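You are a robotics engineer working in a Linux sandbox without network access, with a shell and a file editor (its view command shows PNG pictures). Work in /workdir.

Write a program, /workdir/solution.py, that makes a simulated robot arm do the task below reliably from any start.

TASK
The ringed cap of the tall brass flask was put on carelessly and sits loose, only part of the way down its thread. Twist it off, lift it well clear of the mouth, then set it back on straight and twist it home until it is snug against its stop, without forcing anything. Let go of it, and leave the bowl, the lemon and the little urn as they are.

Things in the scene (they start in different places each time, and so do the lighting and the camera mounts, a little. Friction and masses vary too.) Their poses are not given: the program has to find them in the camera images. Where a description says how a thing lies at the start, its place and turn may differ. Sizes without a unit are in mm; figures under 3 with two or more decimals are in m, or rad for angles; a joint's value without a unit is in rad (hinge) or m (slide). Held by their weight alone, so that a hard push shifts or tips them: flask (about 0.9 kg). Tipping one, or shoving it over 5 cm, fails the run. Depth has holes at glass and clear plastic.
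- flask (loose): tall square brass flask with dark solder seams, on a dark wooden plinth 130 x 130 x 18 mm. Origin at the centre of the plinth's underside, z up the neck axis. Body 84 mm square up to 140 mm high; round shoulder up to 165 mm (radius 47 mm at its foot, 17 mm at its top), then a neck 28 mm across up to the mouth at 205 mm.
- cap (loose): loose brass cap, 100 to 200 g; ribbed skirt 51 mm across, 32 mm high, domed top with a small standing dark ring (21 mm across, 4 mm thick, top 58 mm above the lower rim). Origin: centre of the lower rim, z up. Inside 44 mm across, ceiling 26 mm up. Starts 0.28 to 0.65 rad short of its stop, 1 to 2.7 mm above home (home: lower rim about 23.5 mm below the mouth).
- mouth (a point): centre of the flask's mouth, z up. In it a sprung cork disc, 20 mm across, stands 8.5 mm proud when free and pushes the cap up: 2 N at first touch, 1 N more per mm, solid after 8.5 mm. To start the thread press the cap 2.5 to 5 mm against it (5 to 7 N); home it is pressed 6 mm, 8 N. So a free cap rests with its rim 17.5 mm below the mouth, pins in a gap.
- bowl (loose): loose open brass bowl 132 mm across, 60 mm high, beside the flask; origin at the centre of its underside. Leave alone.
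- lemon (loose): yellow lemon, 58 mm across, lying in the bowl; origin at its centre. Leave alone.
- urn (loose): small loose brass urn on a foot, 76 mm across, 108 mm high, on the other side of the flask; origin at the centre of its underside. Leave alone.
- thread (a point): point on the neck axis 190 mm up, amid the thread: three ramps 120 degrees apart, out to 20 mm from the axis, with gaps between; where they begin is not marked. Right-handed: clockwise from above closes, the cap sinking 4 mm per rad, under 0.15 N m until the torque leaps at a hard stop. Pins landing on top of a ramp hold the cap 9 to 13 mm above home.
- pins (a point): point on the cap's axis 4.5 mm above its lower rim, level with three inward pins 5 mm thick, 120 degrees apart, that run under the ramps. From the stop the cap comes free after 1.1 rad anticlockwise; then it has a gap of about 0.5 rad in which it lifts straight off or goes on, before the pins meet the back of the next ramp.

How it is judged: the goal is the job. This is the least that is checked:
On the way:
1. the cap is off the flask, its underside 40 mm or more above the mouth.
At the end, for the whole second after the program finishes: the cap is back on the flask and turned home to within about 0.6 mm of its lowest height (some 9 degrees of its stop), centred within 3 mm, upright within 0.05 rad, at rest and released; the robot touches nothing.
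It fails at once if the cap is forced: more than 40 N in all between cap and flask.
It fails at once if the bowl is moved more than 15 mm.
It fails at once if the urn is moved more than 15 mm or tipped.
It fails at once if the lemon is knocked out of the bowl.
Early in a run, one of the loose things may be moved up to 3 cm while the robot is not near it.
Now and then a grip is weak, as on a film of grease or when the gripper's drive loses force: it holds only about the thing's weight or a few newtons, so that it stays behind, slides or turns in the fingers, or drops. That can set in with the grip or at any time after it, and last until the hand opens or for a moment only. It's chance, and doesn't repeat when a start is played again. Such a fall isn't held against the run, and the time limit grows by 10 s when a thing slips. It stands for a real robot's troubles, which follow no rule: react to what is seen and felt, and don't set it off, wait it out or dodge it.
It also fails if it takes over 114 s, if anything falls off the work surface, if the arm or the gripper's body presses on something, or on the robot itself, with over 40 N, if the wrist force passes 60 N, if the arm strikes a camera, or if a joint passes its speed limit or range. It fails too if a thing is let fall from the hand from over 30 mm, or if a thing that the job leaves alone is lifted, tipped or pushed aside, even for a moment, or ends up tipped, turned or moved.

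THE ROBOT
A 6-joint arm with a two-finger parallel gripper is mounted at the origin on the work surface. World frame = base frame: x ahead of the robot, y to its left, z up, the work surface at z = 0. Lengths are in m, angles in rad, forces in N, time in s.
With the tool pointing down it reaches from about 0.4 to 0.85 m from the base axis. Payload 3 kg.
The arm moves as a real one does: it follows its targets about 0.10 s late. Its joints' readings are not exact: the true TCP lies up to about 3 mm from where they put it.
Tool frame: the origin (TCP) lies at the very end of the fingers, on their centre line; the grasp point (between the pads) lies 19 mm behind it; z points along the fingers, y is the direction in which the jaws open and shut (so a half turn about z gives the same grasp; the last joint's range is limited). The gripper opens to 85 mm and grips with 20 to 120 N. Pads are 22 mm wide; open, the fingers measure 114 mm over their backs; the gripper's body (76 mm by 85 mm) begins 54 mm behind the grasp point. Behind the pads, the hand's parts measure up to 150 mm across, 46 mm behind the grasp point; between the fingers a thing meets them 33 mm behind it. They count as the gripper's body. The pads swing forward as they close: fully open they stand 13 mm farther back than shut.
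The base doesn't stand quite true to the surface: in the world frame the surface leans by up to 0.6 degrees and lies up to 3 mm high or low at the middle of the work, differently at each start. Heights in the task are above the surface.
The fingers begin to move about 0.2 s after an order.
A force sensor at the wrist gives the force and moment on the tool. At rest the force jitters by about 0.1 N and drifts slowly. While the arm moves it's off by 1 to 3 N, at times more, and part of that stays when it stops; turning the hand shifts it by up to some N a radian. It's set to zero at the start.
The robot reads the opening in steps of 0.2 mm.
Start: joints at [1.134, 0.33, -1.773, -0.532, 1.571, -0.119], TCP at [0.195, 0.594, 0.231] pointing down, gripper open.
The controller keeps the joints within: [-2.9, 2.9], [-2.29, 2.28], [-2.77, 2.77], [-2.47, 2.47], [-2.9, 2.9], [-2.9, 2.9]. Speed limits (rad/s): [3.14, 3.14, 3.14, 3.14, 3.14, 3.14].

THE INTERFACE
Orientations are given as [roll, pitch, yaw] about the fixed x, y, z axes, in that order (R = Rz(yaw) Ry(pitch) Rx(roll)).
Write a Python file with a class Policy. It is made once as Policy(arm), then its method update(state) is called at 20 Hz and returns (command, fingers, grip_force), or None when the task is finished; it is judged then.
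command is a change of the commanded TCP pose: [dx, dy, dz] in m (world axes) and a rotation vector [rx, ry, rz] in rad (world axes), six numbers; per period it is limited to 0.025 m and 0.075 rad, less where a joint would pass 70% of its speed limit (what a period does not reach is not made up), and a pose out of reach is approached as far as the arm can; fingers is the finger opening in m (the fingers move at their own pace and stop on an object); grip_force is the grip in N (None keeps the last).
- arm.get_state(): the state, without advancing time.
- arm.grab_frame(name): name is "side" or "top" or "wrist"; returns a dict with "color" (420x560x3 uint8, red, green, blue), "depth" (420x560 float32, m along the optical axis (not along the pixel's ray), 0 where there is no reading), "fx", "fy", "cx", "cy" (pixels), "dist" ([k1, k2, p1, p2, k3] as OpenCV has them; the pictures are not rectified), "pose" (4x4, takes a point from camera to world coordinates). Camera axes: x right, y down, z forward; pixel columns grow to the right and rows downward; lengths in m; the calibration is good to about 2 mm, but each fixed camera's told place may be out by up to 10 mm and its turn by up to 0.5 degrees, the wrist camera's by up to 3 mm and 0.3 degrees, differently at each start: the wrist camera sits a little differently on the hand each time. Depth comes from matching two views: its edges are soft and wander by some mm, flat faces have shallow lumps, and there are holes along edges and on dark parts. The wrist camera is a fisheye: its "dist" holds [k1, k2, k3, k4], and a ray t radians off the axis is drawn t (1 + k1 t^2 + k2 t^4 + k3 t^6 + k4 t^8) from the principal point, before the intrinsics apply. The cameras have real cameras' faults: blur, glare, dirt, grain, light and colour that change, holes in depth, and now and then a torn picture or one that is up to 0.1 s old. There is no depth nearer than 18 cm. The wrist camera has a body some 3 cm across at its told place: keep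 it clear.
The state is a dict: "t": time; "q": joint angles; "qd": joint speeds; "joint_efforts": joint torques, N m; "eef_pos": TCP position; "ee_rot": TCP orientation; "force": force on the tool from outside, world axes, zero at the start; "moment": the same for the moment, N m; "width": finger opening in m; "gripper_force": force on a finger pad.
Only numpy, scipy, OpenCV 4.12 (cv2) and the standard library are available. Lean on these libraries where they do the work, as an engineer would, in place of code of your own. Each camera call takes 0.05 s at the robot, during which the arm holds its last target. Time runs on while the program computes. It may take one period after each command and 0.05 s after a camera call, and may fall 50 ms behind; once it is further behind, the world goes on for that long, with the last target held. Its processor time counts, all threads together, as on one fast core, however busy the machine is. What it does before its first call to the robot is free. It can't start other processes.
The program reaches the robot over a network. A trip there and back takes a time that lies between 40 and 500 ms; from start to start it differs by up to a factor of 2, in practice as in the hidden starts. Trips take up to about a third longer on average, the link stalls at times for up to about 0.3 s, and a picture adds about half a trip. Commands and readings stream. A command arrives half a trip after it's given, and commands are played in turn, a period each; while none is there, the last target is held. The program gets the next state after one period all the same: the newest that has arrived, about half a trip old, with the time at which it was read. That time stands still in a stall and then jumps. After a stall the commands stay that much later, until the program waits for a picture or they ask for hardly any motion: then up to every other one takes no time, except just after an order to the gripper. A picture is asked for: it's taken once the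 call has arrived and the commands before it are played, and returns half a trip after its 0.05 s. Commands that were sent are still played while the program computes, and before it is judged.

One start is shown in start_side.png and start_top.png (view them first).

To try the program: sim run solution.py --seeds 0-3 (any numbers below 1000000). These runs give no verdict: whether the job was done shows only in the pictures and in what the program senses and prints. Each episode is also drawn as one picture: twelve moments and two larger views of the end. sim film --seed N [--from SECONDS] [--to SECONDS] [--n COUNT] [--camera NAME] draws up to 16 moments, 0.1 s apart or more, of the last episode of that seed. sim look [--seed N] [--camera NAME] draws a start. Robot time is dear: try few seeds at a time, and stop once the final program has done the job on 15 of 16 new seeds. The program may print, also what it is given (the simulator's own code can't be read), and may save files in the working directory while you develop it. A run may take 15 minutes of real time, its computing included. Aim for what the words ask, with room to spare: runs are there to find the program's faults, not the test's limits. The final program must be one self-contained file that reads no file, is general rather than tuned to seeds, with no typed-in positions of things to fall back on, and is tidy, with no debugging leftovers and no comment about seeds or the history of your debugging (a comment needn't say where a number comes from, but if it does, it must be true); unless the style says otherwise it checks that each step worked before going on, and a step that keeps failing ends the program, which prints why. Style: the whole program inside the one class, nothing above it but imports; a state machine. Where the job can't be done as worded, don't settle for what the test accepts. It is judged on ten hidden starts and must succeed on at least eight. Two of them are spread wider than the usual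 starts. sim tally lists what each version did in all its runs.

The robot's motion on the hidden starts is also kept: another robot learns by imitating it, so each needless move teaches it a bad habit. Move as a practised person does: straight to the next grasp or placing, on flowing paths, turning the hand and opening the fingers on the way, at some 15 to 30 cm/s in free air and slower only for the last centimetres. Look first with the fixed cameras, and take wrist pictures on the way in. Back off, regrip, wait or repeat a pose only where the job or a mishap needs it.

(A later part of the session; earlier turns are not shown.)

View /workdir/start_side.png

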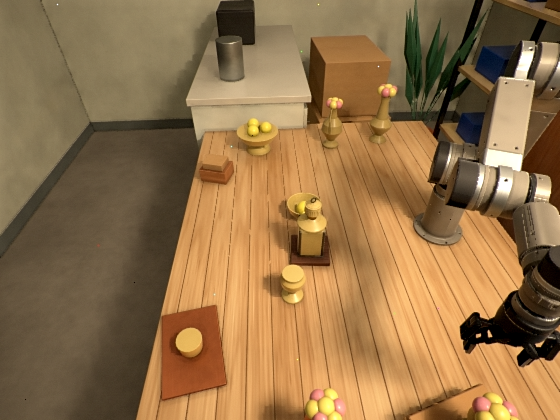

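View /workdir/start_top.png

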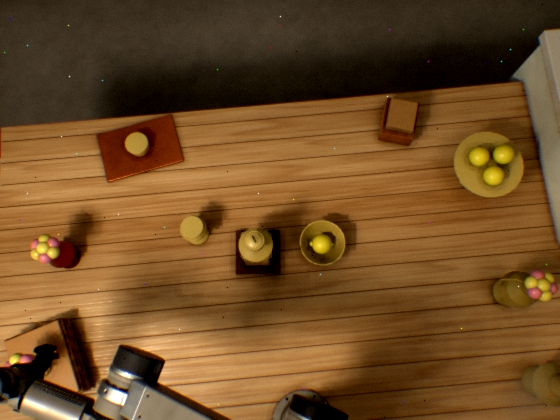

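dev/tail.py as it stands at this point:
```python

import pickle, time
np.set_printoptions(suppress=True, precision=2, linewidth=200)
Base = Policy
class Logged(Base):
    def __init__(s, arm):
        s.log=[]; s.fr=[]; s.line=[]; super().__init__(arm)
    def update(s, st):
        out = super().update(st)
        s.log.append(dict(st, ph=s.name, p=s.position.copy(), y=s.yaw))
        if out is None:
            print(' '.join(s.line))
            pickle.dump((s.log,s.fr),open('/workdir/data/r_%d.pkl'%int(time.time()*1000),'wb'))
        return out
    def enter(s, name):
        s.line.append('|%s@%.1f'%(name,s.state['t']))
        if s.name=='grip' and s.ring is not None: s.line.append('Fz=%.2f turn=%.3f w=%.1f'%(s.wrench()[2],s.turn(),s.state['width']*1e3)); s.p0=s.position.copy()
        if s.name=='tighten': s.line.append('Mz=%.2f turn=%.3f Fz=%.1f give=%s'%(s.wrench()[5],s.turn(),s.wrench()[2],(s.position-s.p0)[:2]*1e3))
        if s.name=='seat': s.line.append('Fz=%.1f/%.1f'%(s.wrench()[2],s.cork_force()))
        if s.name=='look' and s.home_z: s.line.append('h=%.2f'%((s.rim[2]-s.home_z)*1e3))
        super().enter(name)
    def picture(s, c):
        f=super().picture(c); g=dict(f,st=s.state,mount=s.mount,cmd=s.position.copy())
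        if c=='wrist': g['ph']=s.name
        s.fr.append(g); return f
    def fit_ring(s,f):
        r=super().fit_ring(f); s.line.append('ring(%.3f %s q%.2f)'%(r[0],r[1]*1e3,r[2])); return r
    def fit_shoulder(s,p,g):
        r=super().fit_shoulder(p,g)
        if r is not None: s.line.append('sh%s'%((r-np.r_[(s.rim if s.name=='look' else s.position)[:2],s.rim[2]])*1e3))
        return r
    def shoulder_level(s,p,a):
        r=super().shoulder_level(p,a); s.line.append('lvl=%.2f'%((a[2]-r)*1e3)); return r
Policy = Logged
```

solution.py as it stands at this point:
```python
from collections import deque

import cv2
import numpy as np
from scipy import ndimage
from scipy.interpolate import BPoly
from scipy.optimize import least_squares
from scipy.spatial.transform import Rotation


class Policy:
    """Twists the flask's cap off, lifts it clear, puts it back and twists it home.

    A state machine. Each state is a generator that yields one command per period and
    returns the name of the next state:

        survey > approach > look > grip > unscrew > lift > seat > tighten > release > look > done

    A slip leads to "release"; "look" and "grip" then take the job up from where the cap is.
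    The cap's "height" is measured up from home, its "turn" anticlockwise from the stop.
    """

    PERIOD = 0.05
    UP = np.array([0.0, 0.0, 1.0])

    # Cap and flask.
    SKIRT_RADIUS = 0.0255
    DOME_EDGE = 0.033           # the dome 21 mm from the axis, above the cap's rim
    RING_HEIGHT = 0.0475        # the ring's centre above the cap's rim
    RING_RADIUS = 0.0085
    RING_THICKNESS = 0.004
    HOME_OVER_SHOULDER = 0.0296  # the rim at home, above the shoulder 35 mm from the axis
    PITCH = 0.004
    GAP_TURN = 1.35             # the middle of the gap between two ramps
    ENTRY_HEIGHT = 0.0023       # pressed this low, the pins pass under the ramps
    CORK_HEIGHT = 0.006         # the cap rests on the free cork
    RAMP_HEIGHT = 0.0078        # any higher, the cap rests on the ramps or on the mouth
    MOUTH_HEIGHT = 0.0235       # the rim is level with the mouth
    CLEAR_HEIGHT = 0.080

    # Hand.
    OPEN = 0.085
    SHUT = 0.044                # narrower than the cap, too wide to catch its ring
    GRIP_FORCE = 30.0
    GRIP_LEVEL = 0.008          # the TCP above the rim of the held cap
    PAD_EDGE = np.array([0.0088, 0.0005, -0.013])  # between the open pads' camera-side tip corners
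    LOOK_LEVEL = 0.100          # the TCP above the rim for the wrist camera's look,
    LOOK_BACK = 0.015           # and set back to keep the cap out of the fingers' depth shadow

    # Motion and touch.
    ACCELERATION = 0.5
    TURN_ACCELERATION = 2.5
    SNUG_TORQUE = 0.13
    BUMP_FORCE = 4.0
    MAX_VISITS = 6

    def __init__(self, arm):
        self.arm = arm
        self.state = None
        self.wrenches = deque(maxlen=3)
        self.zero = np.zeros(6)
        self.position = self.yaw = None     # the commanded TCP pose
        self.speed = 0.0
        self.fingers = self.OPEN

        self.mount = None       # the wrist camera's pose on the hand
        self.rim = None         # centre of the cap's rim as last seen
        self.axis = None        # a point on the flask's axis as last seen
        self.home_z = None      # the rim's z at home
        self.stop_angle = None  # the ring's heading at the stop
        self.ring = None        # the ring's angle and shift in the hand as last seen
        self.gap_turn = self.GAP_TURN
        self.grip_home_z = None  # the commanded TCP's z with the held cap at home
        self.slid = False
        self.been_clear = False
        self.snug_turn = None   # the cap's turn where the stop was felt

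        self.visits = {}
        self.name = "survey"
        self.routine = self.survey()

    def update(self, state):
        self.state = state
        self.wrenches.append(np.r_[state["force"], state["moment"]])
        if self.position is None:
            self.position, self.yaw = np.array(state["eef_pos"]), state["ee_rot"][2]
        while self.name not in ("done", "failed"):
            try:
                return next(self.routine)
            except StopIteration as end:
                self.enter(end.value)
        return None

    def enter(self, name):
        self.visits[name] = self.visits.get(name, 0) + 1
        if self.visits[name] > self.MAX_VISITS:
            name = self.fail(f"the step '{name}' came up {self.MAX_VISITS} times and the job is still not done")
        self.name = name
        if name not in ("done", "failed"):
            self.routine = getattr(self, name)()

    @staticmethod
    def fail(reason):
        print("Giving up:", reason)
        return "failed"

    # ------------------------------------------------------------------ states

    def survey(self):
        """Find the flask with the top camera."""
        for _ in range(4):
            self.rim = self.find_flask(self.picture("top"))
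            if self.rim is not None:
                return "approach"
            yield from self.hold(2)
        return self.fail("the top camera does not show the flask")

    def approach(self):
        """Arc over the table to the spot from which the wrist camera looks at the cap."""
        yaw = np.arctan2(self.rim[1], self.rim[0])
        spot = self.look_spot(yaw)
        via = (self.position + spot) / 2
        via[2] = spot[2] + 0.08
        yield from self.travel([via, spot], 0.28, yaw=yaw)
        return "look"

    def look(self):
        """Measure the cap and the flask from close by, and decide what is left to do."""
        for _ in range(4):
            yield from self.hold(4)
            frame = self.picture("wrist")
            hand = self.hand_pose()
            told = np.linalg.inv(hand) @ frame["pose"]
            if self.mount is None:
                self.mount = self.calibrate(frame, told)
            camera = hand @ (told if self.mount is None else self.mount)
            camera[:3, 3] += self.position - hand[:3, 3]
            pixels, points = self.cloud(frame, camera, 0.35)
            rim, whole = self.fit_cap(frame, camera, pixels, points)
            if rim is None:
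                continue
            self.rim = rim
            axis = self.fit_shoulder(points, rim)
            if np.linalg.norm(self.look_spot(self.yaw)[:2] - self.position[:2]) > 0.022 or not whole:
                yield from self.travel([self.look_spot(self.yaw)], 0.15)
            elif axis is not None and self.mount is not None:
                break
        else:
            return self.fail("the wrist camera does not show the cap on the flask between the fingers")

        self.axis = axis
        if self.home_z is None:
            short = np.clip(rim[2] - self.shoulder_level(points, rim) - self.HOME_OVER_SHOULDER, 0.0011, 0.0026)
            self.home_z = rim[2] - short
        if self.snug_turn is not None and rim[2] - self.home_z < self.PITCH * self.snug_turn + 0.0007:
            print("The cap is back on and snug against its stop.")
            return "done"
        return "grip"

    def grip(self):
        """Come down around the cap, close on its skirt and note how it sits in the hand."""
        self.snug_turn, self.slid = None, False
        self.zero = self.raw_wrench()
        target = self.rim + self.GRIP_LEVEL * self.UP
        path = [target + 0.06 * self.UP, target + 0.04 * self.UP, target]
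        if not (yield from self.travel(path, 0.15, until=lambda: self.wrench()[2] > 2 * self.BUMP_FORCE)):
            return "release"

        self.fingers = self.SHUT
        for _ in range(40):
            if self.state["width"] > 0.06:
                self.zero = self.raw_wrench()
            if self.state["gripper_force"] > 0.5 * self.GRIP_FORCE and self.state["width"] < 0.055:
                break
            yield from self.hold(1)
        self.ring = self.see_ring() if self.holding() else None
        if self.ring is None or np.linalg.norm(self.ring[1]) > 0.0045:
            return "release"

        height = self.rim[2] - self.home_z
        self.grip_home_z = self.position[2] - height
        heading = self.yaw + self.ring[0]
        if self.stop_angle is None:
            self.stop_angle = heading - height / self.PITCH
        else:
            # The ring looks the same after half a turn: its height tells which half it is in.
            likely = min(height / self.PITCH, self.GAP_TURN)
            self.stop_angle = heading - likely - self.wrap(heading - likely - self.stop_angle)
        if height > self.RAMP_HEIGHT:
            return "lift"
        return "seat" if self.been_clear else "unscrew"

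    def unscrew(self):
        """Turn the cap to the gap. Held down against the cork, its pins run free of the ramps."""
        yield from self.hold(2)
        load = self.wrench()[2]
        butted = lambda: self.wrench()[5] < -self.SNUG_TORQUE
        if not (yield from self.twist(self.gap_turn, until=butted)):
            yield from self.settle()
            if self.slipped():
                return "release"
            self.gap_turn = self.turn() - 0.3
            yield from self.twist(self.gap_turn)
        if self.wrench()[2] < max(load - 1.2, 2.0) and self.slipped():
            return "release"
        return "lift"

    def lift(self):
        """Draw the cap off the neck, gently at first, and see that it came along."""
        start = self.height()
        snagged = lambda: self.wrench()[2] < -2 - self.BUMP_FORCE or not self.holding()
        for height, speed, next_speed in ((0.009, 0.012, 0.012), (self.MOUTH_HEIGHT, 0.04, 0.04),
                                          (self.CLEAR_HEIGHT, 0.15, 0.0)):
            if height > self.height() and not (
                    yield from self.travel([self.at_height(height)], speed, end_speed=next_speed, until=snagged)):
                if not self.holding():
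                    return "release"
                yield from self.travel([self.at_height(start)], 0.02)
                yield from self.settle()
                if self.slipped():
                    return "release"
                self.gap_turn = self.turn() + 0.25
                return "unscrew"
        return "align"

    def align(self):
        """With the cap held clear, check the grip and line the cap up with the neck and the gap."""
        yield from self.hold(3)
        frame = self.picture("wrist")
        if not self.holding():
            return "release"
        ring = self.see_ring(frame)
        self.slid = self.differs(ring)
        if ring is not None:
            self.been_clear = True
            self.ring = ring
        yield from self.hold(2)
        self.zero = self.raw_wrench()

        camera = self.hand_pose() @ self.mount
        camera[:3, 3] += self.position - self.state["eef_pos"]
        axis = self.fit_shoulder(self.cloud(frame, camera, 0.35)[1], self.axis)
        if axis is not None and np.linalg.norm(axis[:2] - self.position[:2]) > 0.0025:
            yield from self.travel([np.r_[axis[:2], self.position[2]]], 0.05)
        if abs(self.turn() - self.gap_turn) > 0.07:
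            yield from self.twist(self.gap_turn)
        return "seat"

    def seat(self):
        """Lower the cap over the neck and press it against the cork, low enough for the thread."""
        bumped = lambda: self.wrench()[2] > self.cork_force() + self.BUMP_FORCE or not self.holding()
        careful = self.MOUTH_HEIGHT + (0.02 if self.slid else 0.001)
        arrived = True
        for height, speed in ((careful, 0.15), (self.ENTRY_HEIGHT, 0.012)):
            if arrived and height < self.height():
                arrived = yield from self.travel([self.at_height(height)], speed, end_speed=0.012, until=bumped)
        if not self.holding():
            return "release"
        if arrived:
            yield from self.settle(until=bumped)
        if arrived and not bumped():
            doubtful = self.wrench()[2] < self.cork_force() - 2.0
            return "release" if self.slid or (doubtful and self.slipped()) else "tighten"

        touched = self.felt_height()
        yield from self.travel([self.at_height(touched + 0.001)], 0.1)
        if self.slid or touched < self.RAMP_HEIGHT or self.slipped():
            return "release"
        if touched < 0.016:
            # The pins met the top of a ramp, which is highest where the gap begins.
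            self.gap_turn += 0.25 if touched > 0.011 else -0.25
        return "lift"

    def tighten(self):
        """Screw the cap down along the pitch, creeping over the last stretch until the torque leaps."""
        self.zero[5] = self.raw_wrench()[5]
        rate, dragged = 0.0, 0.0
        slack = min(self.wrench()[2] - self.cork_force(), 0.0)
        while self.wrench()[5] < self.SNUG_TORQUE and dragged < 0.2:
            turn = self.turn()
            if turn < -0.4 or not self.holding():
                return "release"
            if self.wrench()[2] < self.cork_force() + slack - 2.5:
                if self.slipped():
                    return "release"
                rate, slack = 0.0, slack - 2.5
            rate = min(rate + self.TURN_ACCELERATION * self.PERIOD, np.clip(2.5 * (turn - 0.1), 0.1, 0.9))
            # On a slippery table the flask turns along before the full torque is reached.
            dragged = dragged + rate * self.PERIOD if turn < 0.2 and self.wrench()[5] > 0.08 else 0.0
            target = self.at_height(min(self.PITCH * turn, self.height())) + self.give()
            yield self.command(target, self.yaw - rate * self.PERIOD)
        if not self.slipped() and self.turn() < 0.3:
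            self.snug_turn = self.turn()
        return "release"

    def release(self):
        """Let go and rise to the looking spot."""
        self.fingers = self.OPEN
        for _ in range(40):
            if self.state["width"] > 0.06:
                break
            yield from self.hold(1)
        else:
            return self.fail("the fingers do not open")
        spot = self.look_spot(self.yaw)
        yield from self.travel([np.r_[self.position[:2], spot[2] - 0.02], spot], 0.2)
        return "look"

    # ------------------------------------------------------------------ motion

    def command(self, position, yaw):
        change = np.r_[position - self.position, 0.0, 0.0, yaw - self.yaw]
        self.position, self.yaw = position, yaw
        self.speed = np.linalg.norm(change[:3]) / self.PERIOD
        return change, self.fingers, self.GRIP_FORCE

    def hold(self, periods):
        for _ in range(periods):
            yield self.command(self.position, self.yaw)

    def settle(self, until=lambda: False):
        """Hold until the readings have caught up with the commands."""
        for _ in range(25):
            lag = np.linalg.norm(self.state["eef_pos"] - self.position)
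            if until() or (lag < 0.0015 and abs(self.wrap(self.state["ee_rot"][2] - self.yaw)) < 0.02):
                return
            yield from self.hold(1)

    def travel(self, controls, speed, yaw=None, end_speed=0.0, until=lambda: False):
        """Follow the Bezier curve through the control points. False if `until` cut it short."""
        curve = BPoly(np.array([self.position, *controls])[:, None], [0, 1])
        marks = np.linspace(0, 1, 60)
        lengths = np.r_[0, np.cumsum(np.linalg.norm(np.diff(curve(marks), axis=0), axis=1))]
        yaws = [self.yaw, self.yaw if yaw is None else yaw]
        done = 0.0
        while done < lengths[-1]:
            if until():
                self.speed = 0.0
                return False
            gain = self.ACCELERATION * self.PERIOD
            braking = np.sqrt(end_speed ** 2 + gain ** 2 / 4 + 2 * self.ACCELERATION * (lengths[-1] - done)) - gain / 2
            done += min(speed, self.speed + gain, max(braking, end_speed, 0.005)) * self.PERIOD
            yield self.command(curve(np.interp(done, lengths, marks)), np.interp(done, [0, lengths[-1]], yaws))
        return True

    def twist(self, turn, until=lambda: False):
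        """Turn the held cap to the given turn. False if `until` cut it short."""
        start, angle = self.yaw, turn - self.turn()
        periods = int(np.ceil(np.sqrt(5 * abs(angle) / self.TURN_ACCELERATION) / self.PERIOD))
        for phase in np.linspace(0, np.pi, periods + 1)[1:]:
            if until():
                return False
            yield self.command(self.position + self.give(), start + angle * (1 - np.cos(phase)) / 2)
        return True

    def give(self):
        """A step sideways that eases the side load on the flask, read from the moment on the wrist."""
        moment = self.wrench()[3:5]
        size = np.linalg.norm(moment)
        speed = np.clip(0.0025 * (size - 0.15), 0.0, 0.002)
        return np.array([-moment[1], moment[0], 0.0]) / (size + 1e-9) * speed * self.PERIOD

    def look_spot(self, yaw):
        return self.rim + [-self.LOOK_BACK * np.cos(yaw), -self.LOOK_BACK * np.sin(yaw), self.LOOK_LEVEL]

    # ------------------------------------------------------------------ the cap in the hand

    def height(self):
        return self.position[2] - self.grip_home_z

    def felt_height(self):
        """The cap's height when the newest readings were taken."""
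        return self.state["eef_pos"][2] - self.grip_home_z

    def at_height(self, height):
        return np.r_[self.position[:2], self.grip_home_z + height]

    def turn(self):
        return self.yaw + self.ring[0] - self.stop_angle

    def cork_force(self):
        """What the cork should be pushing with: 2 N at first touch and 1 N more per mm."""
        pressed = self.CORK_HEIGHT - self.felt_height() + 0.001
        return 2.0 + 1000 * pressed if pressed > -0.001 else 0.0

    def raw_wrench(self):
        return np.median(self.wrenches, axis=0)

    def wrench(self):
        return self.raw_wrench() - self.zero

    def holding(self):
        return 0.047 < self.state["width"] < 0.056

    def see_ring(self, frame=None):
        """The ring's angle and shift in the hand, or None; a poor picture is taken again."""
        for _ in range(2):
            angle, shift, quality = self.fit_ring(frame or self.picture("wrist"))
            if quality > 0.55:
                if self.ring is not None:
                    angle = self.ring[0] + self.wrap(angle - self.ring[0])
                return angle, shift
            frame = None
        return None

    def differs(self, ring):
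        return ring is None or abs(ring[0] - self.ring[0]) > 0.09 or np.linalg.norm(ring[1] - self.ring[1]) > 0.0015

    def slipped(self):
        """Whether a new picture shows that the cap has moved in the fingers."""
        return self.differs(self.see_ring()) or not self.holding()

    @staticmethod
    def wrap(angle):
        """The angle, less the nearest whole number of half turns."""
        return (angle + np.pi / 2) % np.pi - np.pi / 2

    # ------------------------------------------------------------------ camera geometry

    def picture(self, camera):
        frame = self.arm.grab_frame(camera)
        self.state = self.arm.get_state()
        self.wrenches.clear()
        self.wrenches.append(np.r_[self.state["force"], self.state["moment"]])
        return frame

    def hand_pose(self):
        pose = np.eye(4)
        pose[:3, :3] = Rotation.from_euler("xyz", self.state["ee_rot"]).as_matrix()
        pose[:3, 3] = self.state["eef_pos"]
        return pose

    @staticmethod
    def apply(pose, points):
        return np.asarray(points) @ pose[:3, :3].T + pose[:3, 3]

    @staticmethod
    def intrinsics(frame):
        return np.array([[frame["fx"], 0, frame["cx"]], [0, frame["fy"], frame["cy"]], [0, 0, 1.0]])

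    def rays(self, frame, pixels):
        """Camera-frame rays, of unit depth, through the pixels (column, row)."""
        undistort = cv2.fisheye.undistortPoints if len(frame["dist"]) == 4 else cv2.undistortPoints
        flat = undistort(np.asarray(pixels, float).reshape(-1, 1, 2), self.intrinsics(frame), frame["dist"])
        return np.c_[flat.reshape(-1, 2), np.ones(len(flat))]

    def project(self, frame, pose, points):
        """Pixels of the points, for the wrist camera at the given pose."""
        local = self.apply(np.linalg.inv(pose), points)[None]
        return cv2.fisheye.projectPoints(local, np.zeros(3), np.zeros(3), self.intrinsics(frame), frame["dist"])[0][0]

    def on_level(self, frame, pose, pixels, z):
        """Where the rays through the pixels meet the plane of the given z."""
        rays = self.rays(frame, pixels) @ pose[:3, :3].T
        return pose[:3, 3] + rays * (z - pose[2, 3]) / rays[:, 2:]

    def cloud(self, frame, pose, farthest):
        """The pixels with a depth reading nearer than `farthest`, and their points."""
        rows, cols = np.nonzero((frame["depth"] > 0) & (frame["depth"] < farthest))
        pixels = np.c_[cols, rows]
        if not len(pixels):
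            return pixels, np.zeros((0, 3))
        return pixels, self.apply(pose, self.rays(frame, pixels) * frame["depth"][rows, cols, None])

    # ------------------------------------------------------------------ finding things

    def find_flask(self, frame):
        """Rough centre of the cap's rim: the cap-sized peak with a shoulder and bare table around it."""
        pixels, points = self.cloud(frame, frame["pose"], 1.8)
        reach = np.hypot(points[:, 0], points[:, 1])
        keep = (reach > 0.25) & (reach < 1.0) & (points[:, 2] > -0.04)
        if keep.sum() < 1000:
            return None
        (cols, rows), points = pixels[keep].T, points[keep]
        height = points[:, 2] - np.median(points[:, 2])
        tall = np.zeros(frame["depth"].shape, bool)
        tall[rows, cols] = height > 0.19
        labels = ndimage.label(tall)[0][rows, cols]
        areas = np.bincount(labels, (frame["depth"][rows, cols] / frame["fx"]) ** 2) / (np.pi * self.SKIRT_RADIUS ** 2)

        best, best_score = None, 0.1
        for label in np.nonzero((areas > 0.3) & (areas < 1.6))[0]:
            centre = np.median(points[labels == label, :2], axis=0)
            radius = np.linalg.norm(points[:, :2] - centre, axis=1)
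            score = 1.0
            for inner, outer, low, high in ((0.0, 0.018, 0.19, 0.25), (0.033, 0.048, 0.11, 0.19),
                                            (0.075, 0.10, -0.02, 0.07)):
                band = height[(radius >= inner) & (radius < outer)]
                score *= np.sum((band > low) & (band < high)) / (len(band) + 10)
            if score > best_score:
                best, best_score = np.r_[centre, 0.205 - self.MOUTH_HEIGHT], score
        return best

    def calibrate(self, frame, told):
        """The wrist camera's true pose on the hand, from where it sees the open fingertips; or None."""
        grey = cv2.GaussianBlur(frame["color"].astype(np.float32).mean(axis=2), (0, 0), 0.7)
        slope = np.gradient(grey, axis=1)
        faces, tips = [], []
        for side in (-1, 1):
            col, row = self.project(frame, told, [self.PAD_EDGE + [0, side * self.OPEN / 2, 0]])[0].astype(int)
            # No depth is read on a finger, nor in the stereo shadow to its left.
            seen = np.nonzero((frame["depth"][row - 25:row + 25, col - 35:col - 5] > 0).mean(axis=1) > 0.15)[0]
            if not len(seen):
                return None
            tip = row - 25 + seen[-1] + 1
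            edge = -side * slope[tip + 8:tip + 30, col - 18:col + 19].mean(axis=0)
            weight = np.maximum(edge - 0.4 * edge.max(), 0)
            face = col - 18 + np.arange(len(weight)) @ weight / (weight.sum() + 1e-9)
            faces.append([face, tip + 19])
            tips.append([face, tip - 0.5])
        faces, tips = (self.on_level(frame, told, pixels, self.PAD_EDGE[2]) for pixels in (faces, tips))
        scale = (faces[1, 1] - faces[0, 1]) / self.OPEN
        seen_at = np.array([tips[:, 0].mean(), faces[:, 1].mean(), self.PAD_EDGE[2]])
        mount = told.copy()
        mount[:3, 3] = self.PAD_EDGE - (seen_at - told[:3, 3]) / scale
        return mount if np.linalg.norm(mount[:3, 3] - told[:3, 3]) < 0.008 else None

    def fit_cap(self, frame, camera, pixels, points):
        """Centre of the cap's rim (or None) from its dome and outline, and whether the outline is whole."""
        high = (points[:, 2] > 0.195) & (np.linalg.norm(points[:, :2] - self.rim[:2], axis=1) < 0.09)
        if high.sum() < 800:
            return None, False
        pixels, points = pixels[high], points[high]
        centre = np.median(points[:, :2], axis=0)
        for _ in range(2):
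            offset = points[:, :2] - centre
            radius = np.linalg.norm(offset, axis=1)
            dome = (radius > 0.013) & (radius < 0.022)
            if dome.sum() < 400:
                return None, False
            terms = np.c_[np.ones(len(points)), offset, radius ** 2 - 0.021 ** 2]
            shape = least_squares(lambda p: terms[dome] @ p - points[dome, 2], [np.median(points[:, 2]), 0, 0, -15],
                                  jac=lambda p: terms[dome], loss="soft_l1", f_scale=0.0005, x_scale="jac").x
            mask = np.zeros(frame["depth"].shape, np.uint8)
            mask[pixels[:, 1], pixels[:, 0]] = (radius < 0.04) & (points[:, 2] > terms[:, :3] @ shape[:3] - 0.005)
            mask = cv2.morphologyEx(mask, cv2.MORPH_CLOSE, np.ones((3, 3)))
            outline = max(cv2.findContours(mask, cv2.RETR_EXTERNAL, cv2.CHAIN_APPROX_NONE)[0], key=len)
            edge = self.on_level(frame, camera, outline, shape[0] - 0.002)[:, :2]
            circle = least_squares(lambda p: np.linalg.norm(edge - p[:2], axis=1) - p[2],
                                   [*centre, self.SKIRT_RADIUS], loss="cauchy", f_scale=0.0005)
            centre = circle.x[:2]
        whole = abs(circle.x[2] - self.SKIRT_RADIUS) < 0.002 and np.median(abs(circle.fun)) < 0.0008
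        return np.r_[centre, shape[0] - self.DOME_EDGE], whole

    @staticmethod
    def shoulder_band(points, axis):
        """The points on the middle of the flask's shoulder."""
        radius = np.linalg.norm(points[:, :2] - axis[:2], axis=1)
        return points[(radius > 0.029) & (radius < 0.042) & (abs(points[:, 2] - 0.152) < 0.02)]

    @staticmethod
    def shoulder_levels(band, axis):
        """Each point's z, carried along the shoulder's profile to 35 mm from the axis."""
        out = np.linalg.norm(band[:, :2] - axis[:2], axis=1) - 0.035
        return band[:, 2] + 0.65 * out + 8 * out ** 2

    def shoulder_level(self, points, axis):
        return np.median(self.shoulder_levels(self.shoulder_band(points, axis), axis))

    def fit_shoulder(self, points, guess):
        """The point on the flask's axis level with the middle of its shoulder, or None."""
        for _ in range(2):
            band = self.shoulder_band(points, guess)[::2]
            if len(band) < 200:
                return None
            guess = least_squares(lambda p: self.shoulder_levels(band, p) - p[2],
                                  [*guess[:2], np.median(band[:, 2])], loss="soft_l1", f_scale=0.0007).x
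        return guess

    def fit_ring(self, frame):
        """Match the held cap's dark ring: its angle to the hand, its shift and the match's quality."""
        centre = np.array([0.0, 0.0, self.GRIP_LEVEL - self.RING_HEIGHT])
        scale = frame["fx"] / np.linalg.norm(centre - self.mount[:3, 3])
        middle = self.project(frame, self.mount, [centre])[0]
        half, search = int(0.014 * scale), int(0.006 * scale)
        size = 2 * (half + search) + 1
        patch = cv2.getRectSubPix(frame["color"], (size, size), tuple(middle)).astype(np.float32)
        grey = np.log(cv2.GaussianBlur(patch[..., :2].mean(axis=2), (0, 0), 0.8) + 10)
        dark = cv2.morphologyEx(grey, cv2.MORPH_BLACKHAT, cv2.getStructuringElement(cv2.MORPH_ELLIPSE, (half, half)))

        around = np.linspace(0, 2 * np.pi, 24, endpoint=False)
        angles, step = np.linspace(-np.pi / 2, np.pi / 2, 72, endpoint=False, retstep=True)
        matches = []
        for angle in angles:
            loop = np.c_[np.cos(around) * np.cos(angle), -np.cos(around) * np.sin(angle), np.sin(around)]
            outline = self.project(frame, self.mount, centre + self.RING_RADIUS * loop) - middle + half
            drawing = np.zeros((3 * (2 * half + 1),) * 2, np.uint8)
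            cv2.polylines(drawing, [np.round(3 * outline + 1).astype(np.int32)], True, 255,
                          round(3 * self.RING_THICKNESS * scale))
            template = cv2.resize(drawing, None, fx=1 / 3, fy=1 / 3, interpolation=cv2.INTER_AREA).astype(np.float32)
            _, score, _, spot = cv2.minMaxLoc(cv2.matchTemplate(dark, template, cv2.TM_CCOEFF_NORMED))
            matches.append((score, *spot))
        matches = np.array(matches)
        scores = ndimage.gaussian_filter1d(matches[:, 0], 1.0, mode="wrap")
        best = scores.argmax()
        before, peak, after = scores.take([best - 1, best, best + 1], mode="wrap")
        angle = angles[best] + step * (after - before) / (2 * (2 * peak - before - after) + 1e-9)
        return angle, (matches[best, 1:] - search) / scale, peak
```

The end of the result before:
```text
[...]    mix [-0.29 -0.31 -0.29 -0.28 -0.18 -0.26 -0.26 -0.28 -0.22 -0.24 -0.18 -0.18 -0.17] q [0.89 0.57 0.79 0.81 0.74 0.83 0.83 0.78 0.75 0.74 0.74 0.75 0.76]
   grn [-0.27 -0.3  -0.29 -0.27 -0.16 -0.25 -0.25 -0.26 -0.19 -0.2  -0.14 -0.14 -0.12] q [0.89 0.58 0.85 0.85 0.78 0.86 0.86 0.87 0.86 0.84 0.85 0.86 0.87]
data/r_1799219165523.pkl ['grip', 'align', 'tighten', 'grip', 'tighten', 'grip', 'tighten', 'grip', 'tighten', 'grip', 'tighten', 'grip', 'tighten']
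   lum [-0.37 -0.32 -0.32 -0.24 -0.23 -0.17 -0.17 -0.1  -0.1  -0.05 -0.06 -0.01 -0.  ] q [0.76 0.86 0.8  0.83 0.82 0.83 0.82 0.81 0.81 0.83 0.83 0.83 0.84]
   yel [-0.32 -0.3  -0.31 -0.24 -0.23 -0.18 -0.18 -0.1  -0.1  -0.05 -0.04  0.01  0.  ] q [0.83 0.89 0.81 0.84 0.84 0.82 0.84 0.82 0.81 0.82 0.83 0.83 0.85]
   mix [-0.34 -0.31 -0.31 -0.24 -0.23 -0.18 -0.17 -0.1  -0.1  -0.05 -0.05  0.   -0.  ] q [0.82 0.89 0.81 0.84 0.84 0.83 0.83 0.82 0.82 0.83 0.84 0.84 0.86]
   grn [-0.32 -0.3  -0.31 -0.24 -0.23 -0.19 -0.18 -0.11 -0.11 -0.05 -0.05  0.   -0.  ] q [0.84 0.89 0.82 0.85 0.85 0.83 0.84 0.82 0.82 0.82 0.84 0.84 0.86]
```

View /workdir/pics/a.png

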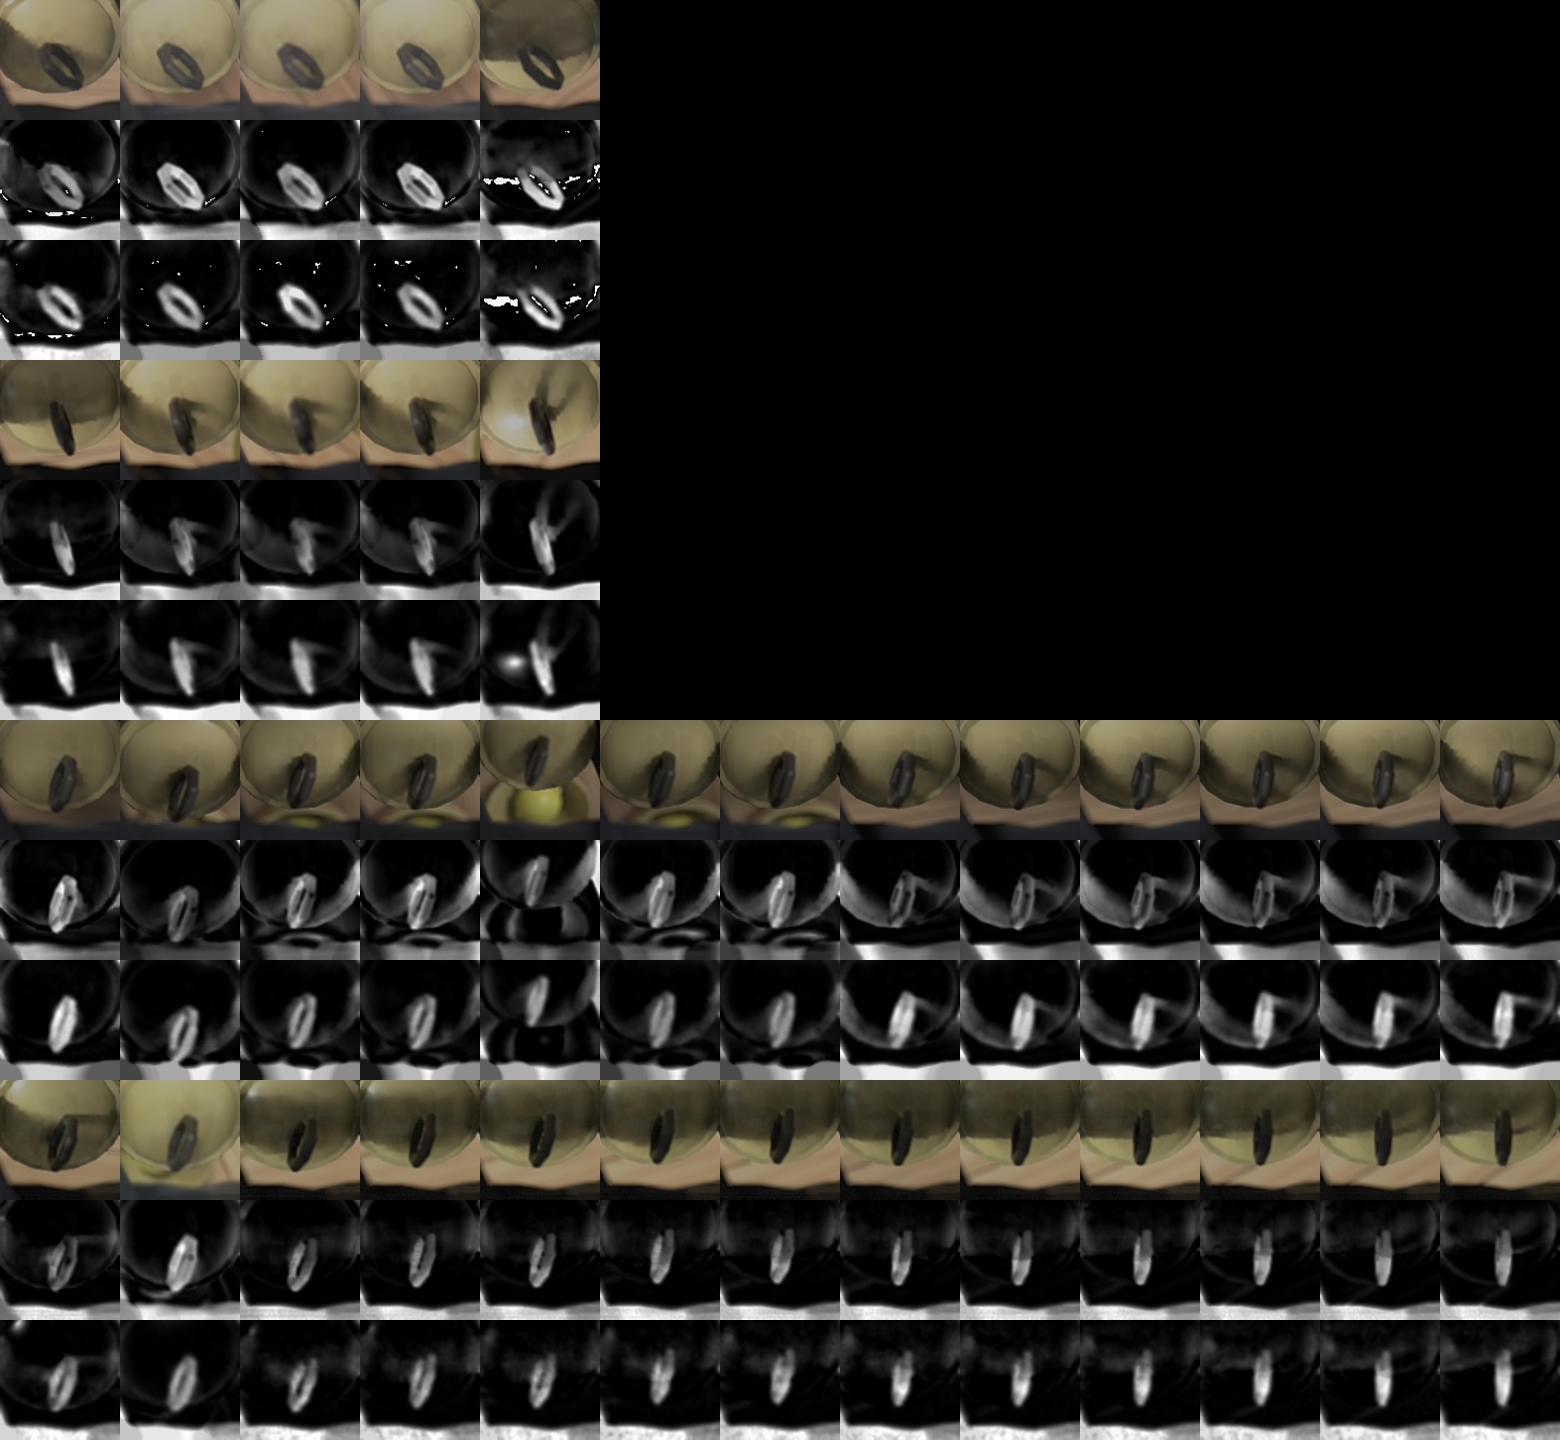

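```bash
cd /workdir; cat > dev/ed.py <<'E'
import re
s=open('solution.py').read()
a=s.index('    # ------------------------------------------------------------------ states')
b=s.index('    # ------------------------------------------------------------------ motion')
s=s[:a]+'''    # ------------------------------------------------------------------ states

    def survey(self):
        """Find the flask with the top camera, and note the wrist camera's told place while at rest."""
        for _ in range(4):
            self.rim = self.find_flask(self.picture("top"))
            if self.rim is not None:
                self.told_mount = np.linalg.solve(self.hand_pose(), self.picture("wrist")["pose"])
                return "approach"
            yield from self.hold(2)
        return self.fail("the top camera does not show the flask")

    def approach(self):
        """Arc over the table to the spot from which the wrist camera looks at the cap."""
        yaw = np.arctan2(self.rim[1], self.rim[0])
        spot = self.look_spot(yaw)
        via = (self.position + spot) / 2
        via[2] = spot[2] + 0.08
        yield from self.travel([via, spot], 0.28, yaw=yaw)
        return "look"

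    def look(self):
        """Measure the cap and the flask from close by, and decide what is left to do."""
        for _ in range(5):
            yield from self.hold(6)
            frame = self.picture("wrist")
            if self.mount is None:
                self.mount = self.calibrate(frame)
            camera = self.wrist_camera(frame)
            pixels, points = self.cloud(frame, camera, 0.35)
            rim, whole = self.fit_cap(frame, camera, pixels, points)
            if rim is None:
                continue
            self.rim = rim
            axis = self.fit_shoulder(points, rim)
            if np.linalg.norm(self.look_spot(self.yaw)[:2] - self.position[:2]) > 0.022 or not whole:
                yield from self.travel([self.look_spot(self.yaw)], 0.15)
            elif axis is not None and self.mount is not None:
                break
        else:
            return self.fail("the wrist camera does not show the cap on the flask")

        self.axis = axis
        if self.snug and self.seen_height() < 0.001:
            print("The cap is back on and snug against its stop.")
            return "done"
        return "grip"

    def grip(self):
        """Come down around the cap, close on its skirt and note how it sits in the hand."""
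        self.snug = self.slid = self.way_known = False
        self.zero = self.raw_wrench()
        target = self.rim + self.GRIP_LEVEL * self.UP
        path = [target + 0.06 * self.UP, target + 0.04 * self.UP, target]
        if not (yield from self.travel(path, 0.15, until=lambda: self.wrench()[2] > 2 * self.BUMP_FORCE)):
            return "release"

        self.fingers = self.SHUT
        for _ in range(40):
            if self.state["width"] > 0.06:
                self.zero = self.raw_wrench()
            if self.holding():
                break
            yield from self.hold(1)
        self.zero[2] -= self.CAP_WEIGHT
        self.ring = self.see_ring() if self.holding() else None
        if self.ring is None or np.linalg.norm(self.ring[1]) > 0.0045 or not self.firm():
            return "release"

        height = self.seen_height()
        heading = self.yaw + self.ring[0]
        if self.stop_angle is None:
            height = np.clip(height, *self.START_HEIGHTS)
            self.stop_angle = heading - height / self.PITCH
        else:
            # The ring looks the same after half a turn: the cap's height tells which half it is in.
            likely = min(height / self.PITCH, self.GAP_TURN)
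            self.stop_angle = heading - likely - self.wrap(heading - likely - self.stop_angle)
        self.grip_home_z = self.position[2] - height
        if height > self.RAMP_HEIGHT:
            return "lift"
        self.way_known = True
        return "seat" if self.been_clear else "unscrew"

    def unscrew(self):
        """Turn the cap to the gap. Held down against the cork, its pins run free of the ramps."""
        butted = lambda: self.wrench()[5] < -self.SNUG_TORQUE
        if not (yield from self.twist(self.gap_turn, until=lambda: butted() or not self.firm())):
            if self.slipped():
                return "release"
            if butted():
                # The pins have crossed the gap and met the back of the next ramp.
                self.gap_turn = self.turn() - 0.35
            yield from self.twist(self.gap_turn)
        return "release" if self.unloaded() and self.slipped() else "lift"

    def lift(self):
        """Draw the cap off the neck, gently until the pins are past the ramps."""
        start = self.height()
        snagged = lambda: self.wrench()[2] < -self.BUMP_FORCE
        for height, speed, end_speed in ((0.009, 0.012, 0.012), (self.MOUTH_HEIGHT, 0.04, 0.04),
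                                         (self.CLEAR_HEIGHT, 0.15, 0.0)):
            if height < self.height():
                continue
            trouble = lambda: not self.firm() or (snagged() and self.felt_height() < self.MOUTH_HEIGHT)
            if (yield from self.travel([self.at_height(height)], speed, end_speed=end_speed, until=trouble)):
                continue
            if not self.firm():
                self.slid = True
                return "seat"
            yield from self.travel([self.at_height(start)], 0.02)
            yield from self.settle()
            if self.slipped():
                return "release"
            self.gap_turn = self.turn() + 0.25
            return "unscrew"
        return "align"

    def align(self):
        """With the cap held clear, see that it came along and line it up with the neck and the gap."""
        yield from self.hold(3)
        frame = self.picture("wrist")
        if not self.holding():
            return "release"
        ring = self.see_ring(frame)
        moved = np.inf if ring is None else np.linalg.norm(ring[1] - self.ring[1])
        self.slid = moved > self.SLIP_SHIFT or not self.firm()
        self.been_clear = self.been_clear or moved < 0.004
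        self.ring = ring or self.ring
        self.zero = self.raw_wrench()

        axis = self.fit_shoulder(self.cloud(frame, self.wrist_camera(frame), 0.35)[1], self.axis)
        if axis is not None and (not self.way_known or np.linalg.norm(axis[:2] - self.position[:2]) > 0.004):
            self.way_known = False
            yield from self.travel([np.r_[axis[:2], self.position[2]]], 0.05)
        if abs(self.turn() - self.gap_turn) > self.SLIP_ANGLE:
            self.way_known = False
            yield from self.twist(self.gap_turn)
        return "seat"

    def seat(self):
        """Lower the cap over the neck and press it against the cork, low enough for the thread.

        A cap that has slid in the fingers is only set down, to be gripped afresh.
        """
        bumped = lambda: self.wrench()[2] > self.cork_force() + self.BUMP_FORCE
        trouble = lambda: bumped() or not self.holding()
        slow = 0.011 if self.way_known else 0.004
        if self.slid:
            legs = ((self.MOUTH_HEIGHT + 0.018, 0.15), (self.CORK_HEIGHT, 0.007))
        else:
            legs = ((self.MOUTH_HEIGHT, 0.15), (self.CORK_HEIGHT, slow), (self.ENTRY_HEIGHT, 0.011))
        for height, speed in legs:
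            if height < self.height() and not (
                    yield from self.travel([self.at_height(height)], speed, end_speed=slow, until=trouble)):
                break
        else:
            yield from self.settle(until=trouble)
            if not trouble():
                return "release" if self.slid or (self.unloaded() and self.slipped()) else "tighten"
        if not self.holding():
            return "release"

        touched = self.felt_height()
        yield from self.travel([self.at_height(touched + 0.002)], 0.1)
        if self.slid or touched < self.RAMP_HEIGHT or self.slipped():
            return "release"
        if touched < 0.016:
            # The pins met the top of a ramp, which is highest where the gap begins.
            self.gap_turn += 0.25 if touched > 0.011 else -0.25
        self.way_known = False
        return "lift"

    def tighten(self):
        """Screw the cap down along the pitch, creeping over the last stretch until the torque leaps."""
        rate, doubted = 0.0, False
        while self.wrench()[5] < self.SNUG_TORQUE:
            turn = self.turn()
            if turn < -0.4 or not self.firm():
                return "release"
            if self.unloaded() and not doubted:
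                if self.slipped():
                    return "release"
                rate, doubted = 0.0, True
            creep = 0.1 if self.wrench()[5] < 0.5 * self.SNUG_TORQUE else 0.05
            rate = min(rate + self.TURN_ACCELERATION * self.PERIOD, np.clip(2.5 * (turn - 0.12), creep, 0.9))
            target = self.at_height(min(self.PITCH * turn, self.height())) + self.give()
            yield self.command(target, self.yaw - rate * self.PERIOD)
        # A hand that still carries the cork's push is not slipping, so the torque is the stop's.
        self.snug = self.firm() and self.wrench()[2] > 5.0 and self.turn() < 0.35
        return "release"

    def release(self):
        """Let go and rise to the looking spot."""
        self.fingers = self.OPEN
        for _ in range(40):
            if self.state["width"] > 0.06:
                break
            yield from self.hold(1)
        else:
            return self.fail("the fingers do not open")
        spot = self.look_spot(self.yaw)
        yield from self.travel([np.r_[self.position[:2], spot[2] - 0.02], spot], 0.2)
        return "look"

'''+s[b:]
def rep(a,b):
    global s
    assert s.count(a)==1,a
    s=s.replace(a,b)
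rep('''        self.mount = None       # the wrist camera's pose on the hand
        self.rim = None         # centre of the cap's rim as last seen
        self.axis = None        # a point on the flask's axis as last seen
        self.home_z = None      # the rim's z at home
        self.stop_angle = None  # the ring's heading at the stop
        self.ring = None        # the ring's angle and shift in the hand as last seen
        self.gap_turn = self.GAP_TURN
        self.grip_home_z = None  # the commanded TCP's z with the held cap at home
        self.slid = False
        self.been_clear = False
        self.snug_turn = None   # the cap's turn where the stop was felt
''','''        self.told_mount = None      # the wrist camera's pose on the hand as told,
        self.mount = None           # and as calibrated
        self.rim = None             # centre of the cap's rim as last seen
        self.axis = None            # the flask's axis at its shoulder as last seen
        self.stop_angle = None      # the ring's heading with the cap at the stop
        self.ring = None            # the ring's angle and shift in the hand
        self.grip_home_z = None     # the commanded TCP's z with the held cap at home
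        self.gap_turn = self.GAP_TURN
        self.way_known = False      # the cap can go down by the very way it came up
        self.slid = False           # the cap hangs in a grip that cannot be trusted
        self.been_clear = False
        self.snug = False
''')
rep('''    PITCH = 0.004
''','''    CAP_WEIGHT = 1.5
    PITCH = 0.004
    START_HEIGHTS = (0.0011, 0.0026)
''')
rep('''    SNUG_TORQUE = 0.13
    BUMP_FORCE = 4.0
''','''    SNUG_TORQUE = 0.12
    BUMP_FORCE = 3.5
    SLIP_ANGLE = 0.1
    SLIP_SHIFT = 0.0015
''')
rep("survey > approach > look > grip > unscrew > lift > seat > tighten > release > look > done","survey > approach > look > grip > unscrew > lift > align > seat > tighten > release > look")
rep('''            lag = np.linalg.norm(self.state["eef_pos"] - self.position)
            if until() or (lag < 0.0015 and abs(self.wrap(self.state["ee_rot"][2] - self.yaw)) < 0.02):
''','''            if until() or abs(self.state["eef_pos"][2] - self.position[2]) < 0.002:
''')
rep("Hold until the readings have caught up with the commands.","Hold until the readings have caught up with the commanded height.")
rep("0.0025 * (size - 0.15)","0.003 * (size - 0.15)")
rep('''    def height(self):
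''','''    def seen_height(self):
        return self.rim[2] - self.axis[2] - self.HOME_OVER_SHOULDER

    def height(self):
''')
rep('''        return 0.047 < self.state["width"] < 0.056
''','''        return 0.047 < self.state["width"] < 0.056 and self.state["gripper_force"] > 0.0

    def firm(self):
        return self.holding() and self.state["gripper_force"] > 0.6 * self.GRIP_FORCE

    def unloaded(self):
        """Whether the hand feels too little of the cork's push, as when the cap has slid up."""
        return self.wrench()[2] < self.cork_force() - 2.5
''')
rep("quality > 0.55","quality > 0.5")
a=s.index('    def differs('); b=s.index('    @staticmethod\n    def wrap')
s=s[:a]+'''    def slipped(self):
        """Whether a new picture shows that the cap has moved in the fingers, or the grip has gone."""
        ring = self.see_ring()
        return (ring is None or not self.firm() or abs(ring[0] - self.ring[0]) > self.SLIP_ANGLE
                or np.linalg.norm(ring[1] - self.ring[1]) > self.SLIP_SHIFT)

'''+s[b:]
rep('''    @staticmethod
    def apply(''','''    def wrist_camera(self, frame):
        """The wrist camera's pose for the frame, corrected once the camera is calibrated."""
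        return frame["pose"] if self.mount is None else frame["pose"] @ np.linalg.solve(self.told_mount, self.mount)

    @staticmethod
    def apply(''')
rep('''    def calibrate(self, frame, told):
        """The wrist camera's true pose on the hand, from where it sees the open fingertips; or None."""
''','''    def calibrate(self, frame):
        """The wrist camera's true pose on the hand, from where it sees the open fingertips; or None."""
        told = self.told_mount
''')
rep('''        grey = np.log(cv2.GaussianBlur(patch[..., :2].mean(axis=2), (0, 0), 0.8) + 10)
        dark = cv2.morphologyEx(grey,''','''        # Brass stays yellow in shadow; the ring is neither bright nor yellow.
        yellow = np.log(np.maximum(cv2.GaussianBlur(patch[..., 1] - 0.9 * patch[..., 2], (0, 0), 1.0), 0) + 6)
        dark = cv2.morphologyEx(yellow,''')
a=s.index('    @staticmethod\n    def shoulder_band'); b=s.index('    def fit_ring')
s=s[:a]+'''    @staticmethod
    def fit_shoulder(points, guess):
        """The point on the flask's axis level with the shoulder 35 mm out, or None."""
        def misfit(axis, band):
            out = np.linalg.norm(band[:, :2] - axis[:2], axis=1) - 0.035
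            return band[:, 2] - (axis[2] - 0.65 * out - 8 * out ** 2)

        for _ in range(2):
            radius = np.linalg.norm(points[:, :2] - guess[:2], axis=1)
            band = points[(radius > 0.029) & (radius < 0.042) & (abs(points[:, 2] - 0.152) < 0.02)]
            if len(band) < 400:
                return None
            guess = least_squares(misfit, [*guess[:2], np.median(band[:, 2])], args=(band,),
                                  loss="soft_l1", f_scale=0.0007).x
        return guess

'''+s[b:]
open('solution.py','w').write(s)
s=open('dev/tail.py').read()
rep("s.name=='look' and s.home_z: s.line.append('h=%.2f'%((s.rim[2]-s.home_z)*1e3))","s.name=='look' and s.axis is not None: s.line.append('h=%.2f rim=%s'%(s.seen_height()*1e3,s.rim*1e3))")
rep("s.ring is not None:","s.ring is not None and s.stop_angle is not None:")
a=s.index('    def shoulder_level'); s=s[:a]+'Policy = Logged\n'
rep("if c=='wrist'","if c=='wrist' and s.name!='survey'")
rep("            print(' '.join(s.line))","""            print(' '.join(s.line))
            for ph in ('grip','unscrew','lift','seat','tighten','release'):
                L=[l for l in s.log if l['ph']==ph]
                if L: print(ph,'lat %.1f Fz %.1f Mz %.2f;'%(max(np.hypot(*l['moment'][:2]) for l in L)/.18,max(l['force'][2] for l in L),max(abs(l['moment'][2]) for l in L)),end=' ')
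            print()""")
open('dev/tail.py','w').write(s)
E
python3 dev/ed.py; cat solution.py dev/tail.py > dev/run.py; sim run dev/run.py --seeds 11-16 | grep -v drawn; python3 dev/plot.py r 6
```

```text
seed 11: ran (21.82 s, 0.59 s of it while the program computed)
  peaks (forces smoothed over 0.04 s; joint_speed as a share of its limit): {'wrist_N': 8.6, 'joint_speed': 0.36}
  printed:
    The cap is back on and snug against its stop.
    |approach@0.7 |look@3.5 sh[ -0.37  -1.12 -30.81] |grip@4.3 h=1.21 rim=[566.68  91.42 178.33] ring(-0.327 [0.68 0.34] q0.84) |unscrew@6.5 Fz=6.97 turn=0.303 w=49.6 |lift@8.2 |align@9.9 ring(-0.302 [1.02 0.34] q0.90) sh[  1.04  -1.32 -31.29] |seat@10.5 |tighten@13.6 Fz=4.3/5.0 |release@17.9 Mz=0.22 turn=-0.058 Fz=9.1 give=[-0.37 -0.37] |look@19.6 sh[ -1.99  -0.62 -29.32] |done@20.3 h=-0.28 rim=[566.64  91.84 176.93]
    grip lat 0.2 Fz 1.6 Mz 0.02; unscrew lat 0.5 Fz 6.0 Mz 0.03; lift lat 5.3 Fz 6.0 Mz 0.02; seat lat 2.1 Fz 3.2 Mz 0.02; tighten lat 3.2 Fz 8.0 Mz 0.21; release lat 2.9 Fz 8.4 Mz 0.26; 
seed 12: ran (23.65 s, 0.65 s of it while the program computed)
  peaks (forces smoothed over 0.04 s; joint_speed as a share of its limit): {'wrist_N': 7.9, 'joint_speed': 0.35}
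  printed:
    The cap is back on and snug against its stop.
    |approach@1.1 |look@3.8 sh[ -0.03  -0.31 -30.71] |grip@4.7 h=1.11 rim=[614.99 194.95 182.04] ring(-0.282 [0.98 0.33] q0.91) |unscrew@7.3 Fz=6.99 turn=0.278 w=49.6 |lift@9.0 |align@10.7 ring(-0.267 [0.65 0.  ] q0.79) sh[  0.01  -1.17 -31.  ] |seat@11.6 |tighten@14.9 Fz=4.3/4.9 |release@19.5 Mz=0.14 turn=-0.084 Fz=8.3 give=[-0.1  -0.22] |look@21.1 sh[ -1.51  -0.31 -29.18] |done@22.0 h=-0.42 rim=[614.37 196.22 180.93]
    grip lat 0.4 Fz 0.7 Mz 0.03; unscrew lat 1.0 Fz 5.9 Mz 0.02; lift lat 4.9 Fz 6.3 Mz 0.02; seat lat 3.4 Fz 3.4 Mz 0.03; tighten lat 3.4 Fz 7.5 Mz 0.16; release lat 3.2 Fz 8.0 Mz 0.26; 
seed 13: ran (24.26 s, 0.8 s of it while the program computed)
  peaks (forces smoothed over 0.04 s; joint_speed as a share of its limit): {'wrist_N': 9.58, 'joint_speed': 0.35}
  printed:
    The cap is back on and snug against its stop.
    |approach@1.1 |look@3.8 sh[ -0.95  -0.11 -30.64] |grip@4.7 h=1.04 rim=[650.91 188.33 180.68] ring(-0.217 [0.99 0.66] q0.87) |unscrew@7.1 Fz=5.84 turn=0.275 w=49.6 |lift@8.8 |align@10.5 ring(-0.203 [0.66 0.66] q0.90) sh[ -0.48   0.45 -31.17] |seat@11.4 |tighten@14.8 Fz=4.0/5.0 ring(-0.214 [0.99 0.66] q0.86) |release@20.1 Mz=0.13 turn=-0.070 Fz=9.5 give=[-0.24 -0.21] |look@21.8 sh[ -1.98   0.01 -29.37] |done@22.7 h=-0.23 rim=[650.84 188.87 179.55]
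    grip lat 0.2 Fz 1.0 Mz 0.03; unscrew lat 3.8 Fz 6.3 Mz 0.03; lift lat 4.7 Fz 7.8 Mz 0.03; seat lat 1.1 Fz 2.4 Mz 0.03; tighten lat 4.1 Fz 8.1 Mz 0.15; release lat 2.8 Fz 9.6 Mz 0.22; 
seed 14: ran (23.82 s, 0.62 s of it while the program computed)
  peaks (forces smoothed over 0.04 s; joint_speed as a share of its limit): {'wrist_N': 9.92, 'joint_speed': 0.31}
  printed:
    The cap is back on and snug against its stop.
    |approach@0.9 |look@3.7 sh[  0.22  -0.39 -31.6 ] |grip@4.5 h=2.00 rim=[499.47  52.77 181.67] ring(0.886 [0.33 1.  ] q0.82) |unscrew@6.8 Fz=5.87 turn=0.499 w=49.6 |lift@8.4 |align@10.0 ring(0.807 [0. 1.] q0.87) sh[  0.14   0.07 -31.86] |seat@10.8 |tighten@14.0 Fz=4.1/5.0 |release@19.7 Mz=0.15 turn=-0.204 Fz=9.5 give=[-0.2  -1.48] |look@21.4 sh[ -0.13   0.44 -29.68] |done@22.3 h=0.08 rim=[499.61  53.5  179.83]
    grip lat 0.5 Fz 1.2 Mz 0.02; unscrew lat 3.4 Fz 5.4 Mz 0.04; lift lat 4.5 Fz 6.0 Mz 0.03; seat lat 1.2 Fz 2.8 Mz 0.02; tighten lat 4.8 Fz 8.3 Mz 0.15; release lat 3.6 Fz 9.9 Mz 0.26; 
seed 15: ran (23.46 s, 0.47 s of it while the program computed)
  peaks (forces smoothed over 0.04 s; joint_speed as a share of its limit): {'wrist_N': 8.66, 'joint_speed': 0.35}
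  printed:
    The cap is back on and snug against its stop.
    |approach@0.7 |look@3.7 sh[ -1.56   0.99 -30.51] |grip@4.5 h=0.91 rim=[660.14  56.9  179.85] ring(-0.155 [1.31 0.33] q0.90) |unscrew@6.5 Fz=6.11 turn=0.275 w=49.8 |lift@8.2 |align@9.9 ring(-0.163 [0.98 0.  ] q0.89) sh[ -1.27   0.11 -31.13] |seat@10.6 |tighten@13.8 Fz=4.6/5.0 ring(-0.151 [1.31 0.33] q0.89) |release@19.9 Mz=0.15 turn=-0.174 Fz=10.0 give=[-0.79 -0.47] |look@21.3 sh[ -2.1    2.01 -28.75] |done@22.1 h=-0.85 rim=[659.11  58.21 178.3 ]
    grip lat 0.3 Fz 1.5 Mz 0.03; unscrew lat 2.3 Fz 6.1 Mz 0.04; lift lat 5.0 Fz 7.3 Mz 0.02; seat lat 3.5 Fz 2.7 Mz 0.02; tighten lat 3.9 Fz 8.6 Mz 0.14; release lat 3.6 Fz 8.8 Mz 0.21; 
seed 16: ran (23.45 s, 0.28 s of it while the program computed)
  peaks (forces smoothed over 0.04 s; joint_speed as a share of its limit): {'wrist_N': 9.16, 'joint_speed': 0.3}
  printed:
    The cap is back on and snug against its stop.
    |approach@1.0 |look@3.9 sh[ -1.07  -0.19 -31.8 ] |grip@4.9 h=2.20 rim=[500.23   4.47 185.48] ring(0.405 [1.   0.33] q0.85) |unscrew@7.3 Fz=6.45 turn=0.550 w=50.0 |lift@8.8 |align@10.4 ring(0.398 [0.33 0.33] q0.91) sh[ -0.55   0.27 -32.38] |seat@11.2 |tighten@14.4 Fz=4.5/4.9 |release@19.2 Mz=0.15 turn=-0.116 Fz=9.6 give=[-0.42 -1.05] |look@21.0 sh[ -2.09   0.59 -29.43] |done@22.0 h=-0.17 rim=[500.7    4.54 182.93]
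    grip lat 0.4 Fz 0.9 Mz 0.03; unscrew lat 3.0 Fz 5.5 Mz 0.06; lift lat 6.0 Fz 6.0 Mz 0.04; seat lat 1.5 Fz 3.2 Mz 0.03; tighten lat 3.7 Fz 8.3 Mz 0.14; release lat 4.1 Fz 8.5 Mz 0.23; 
6 run
```

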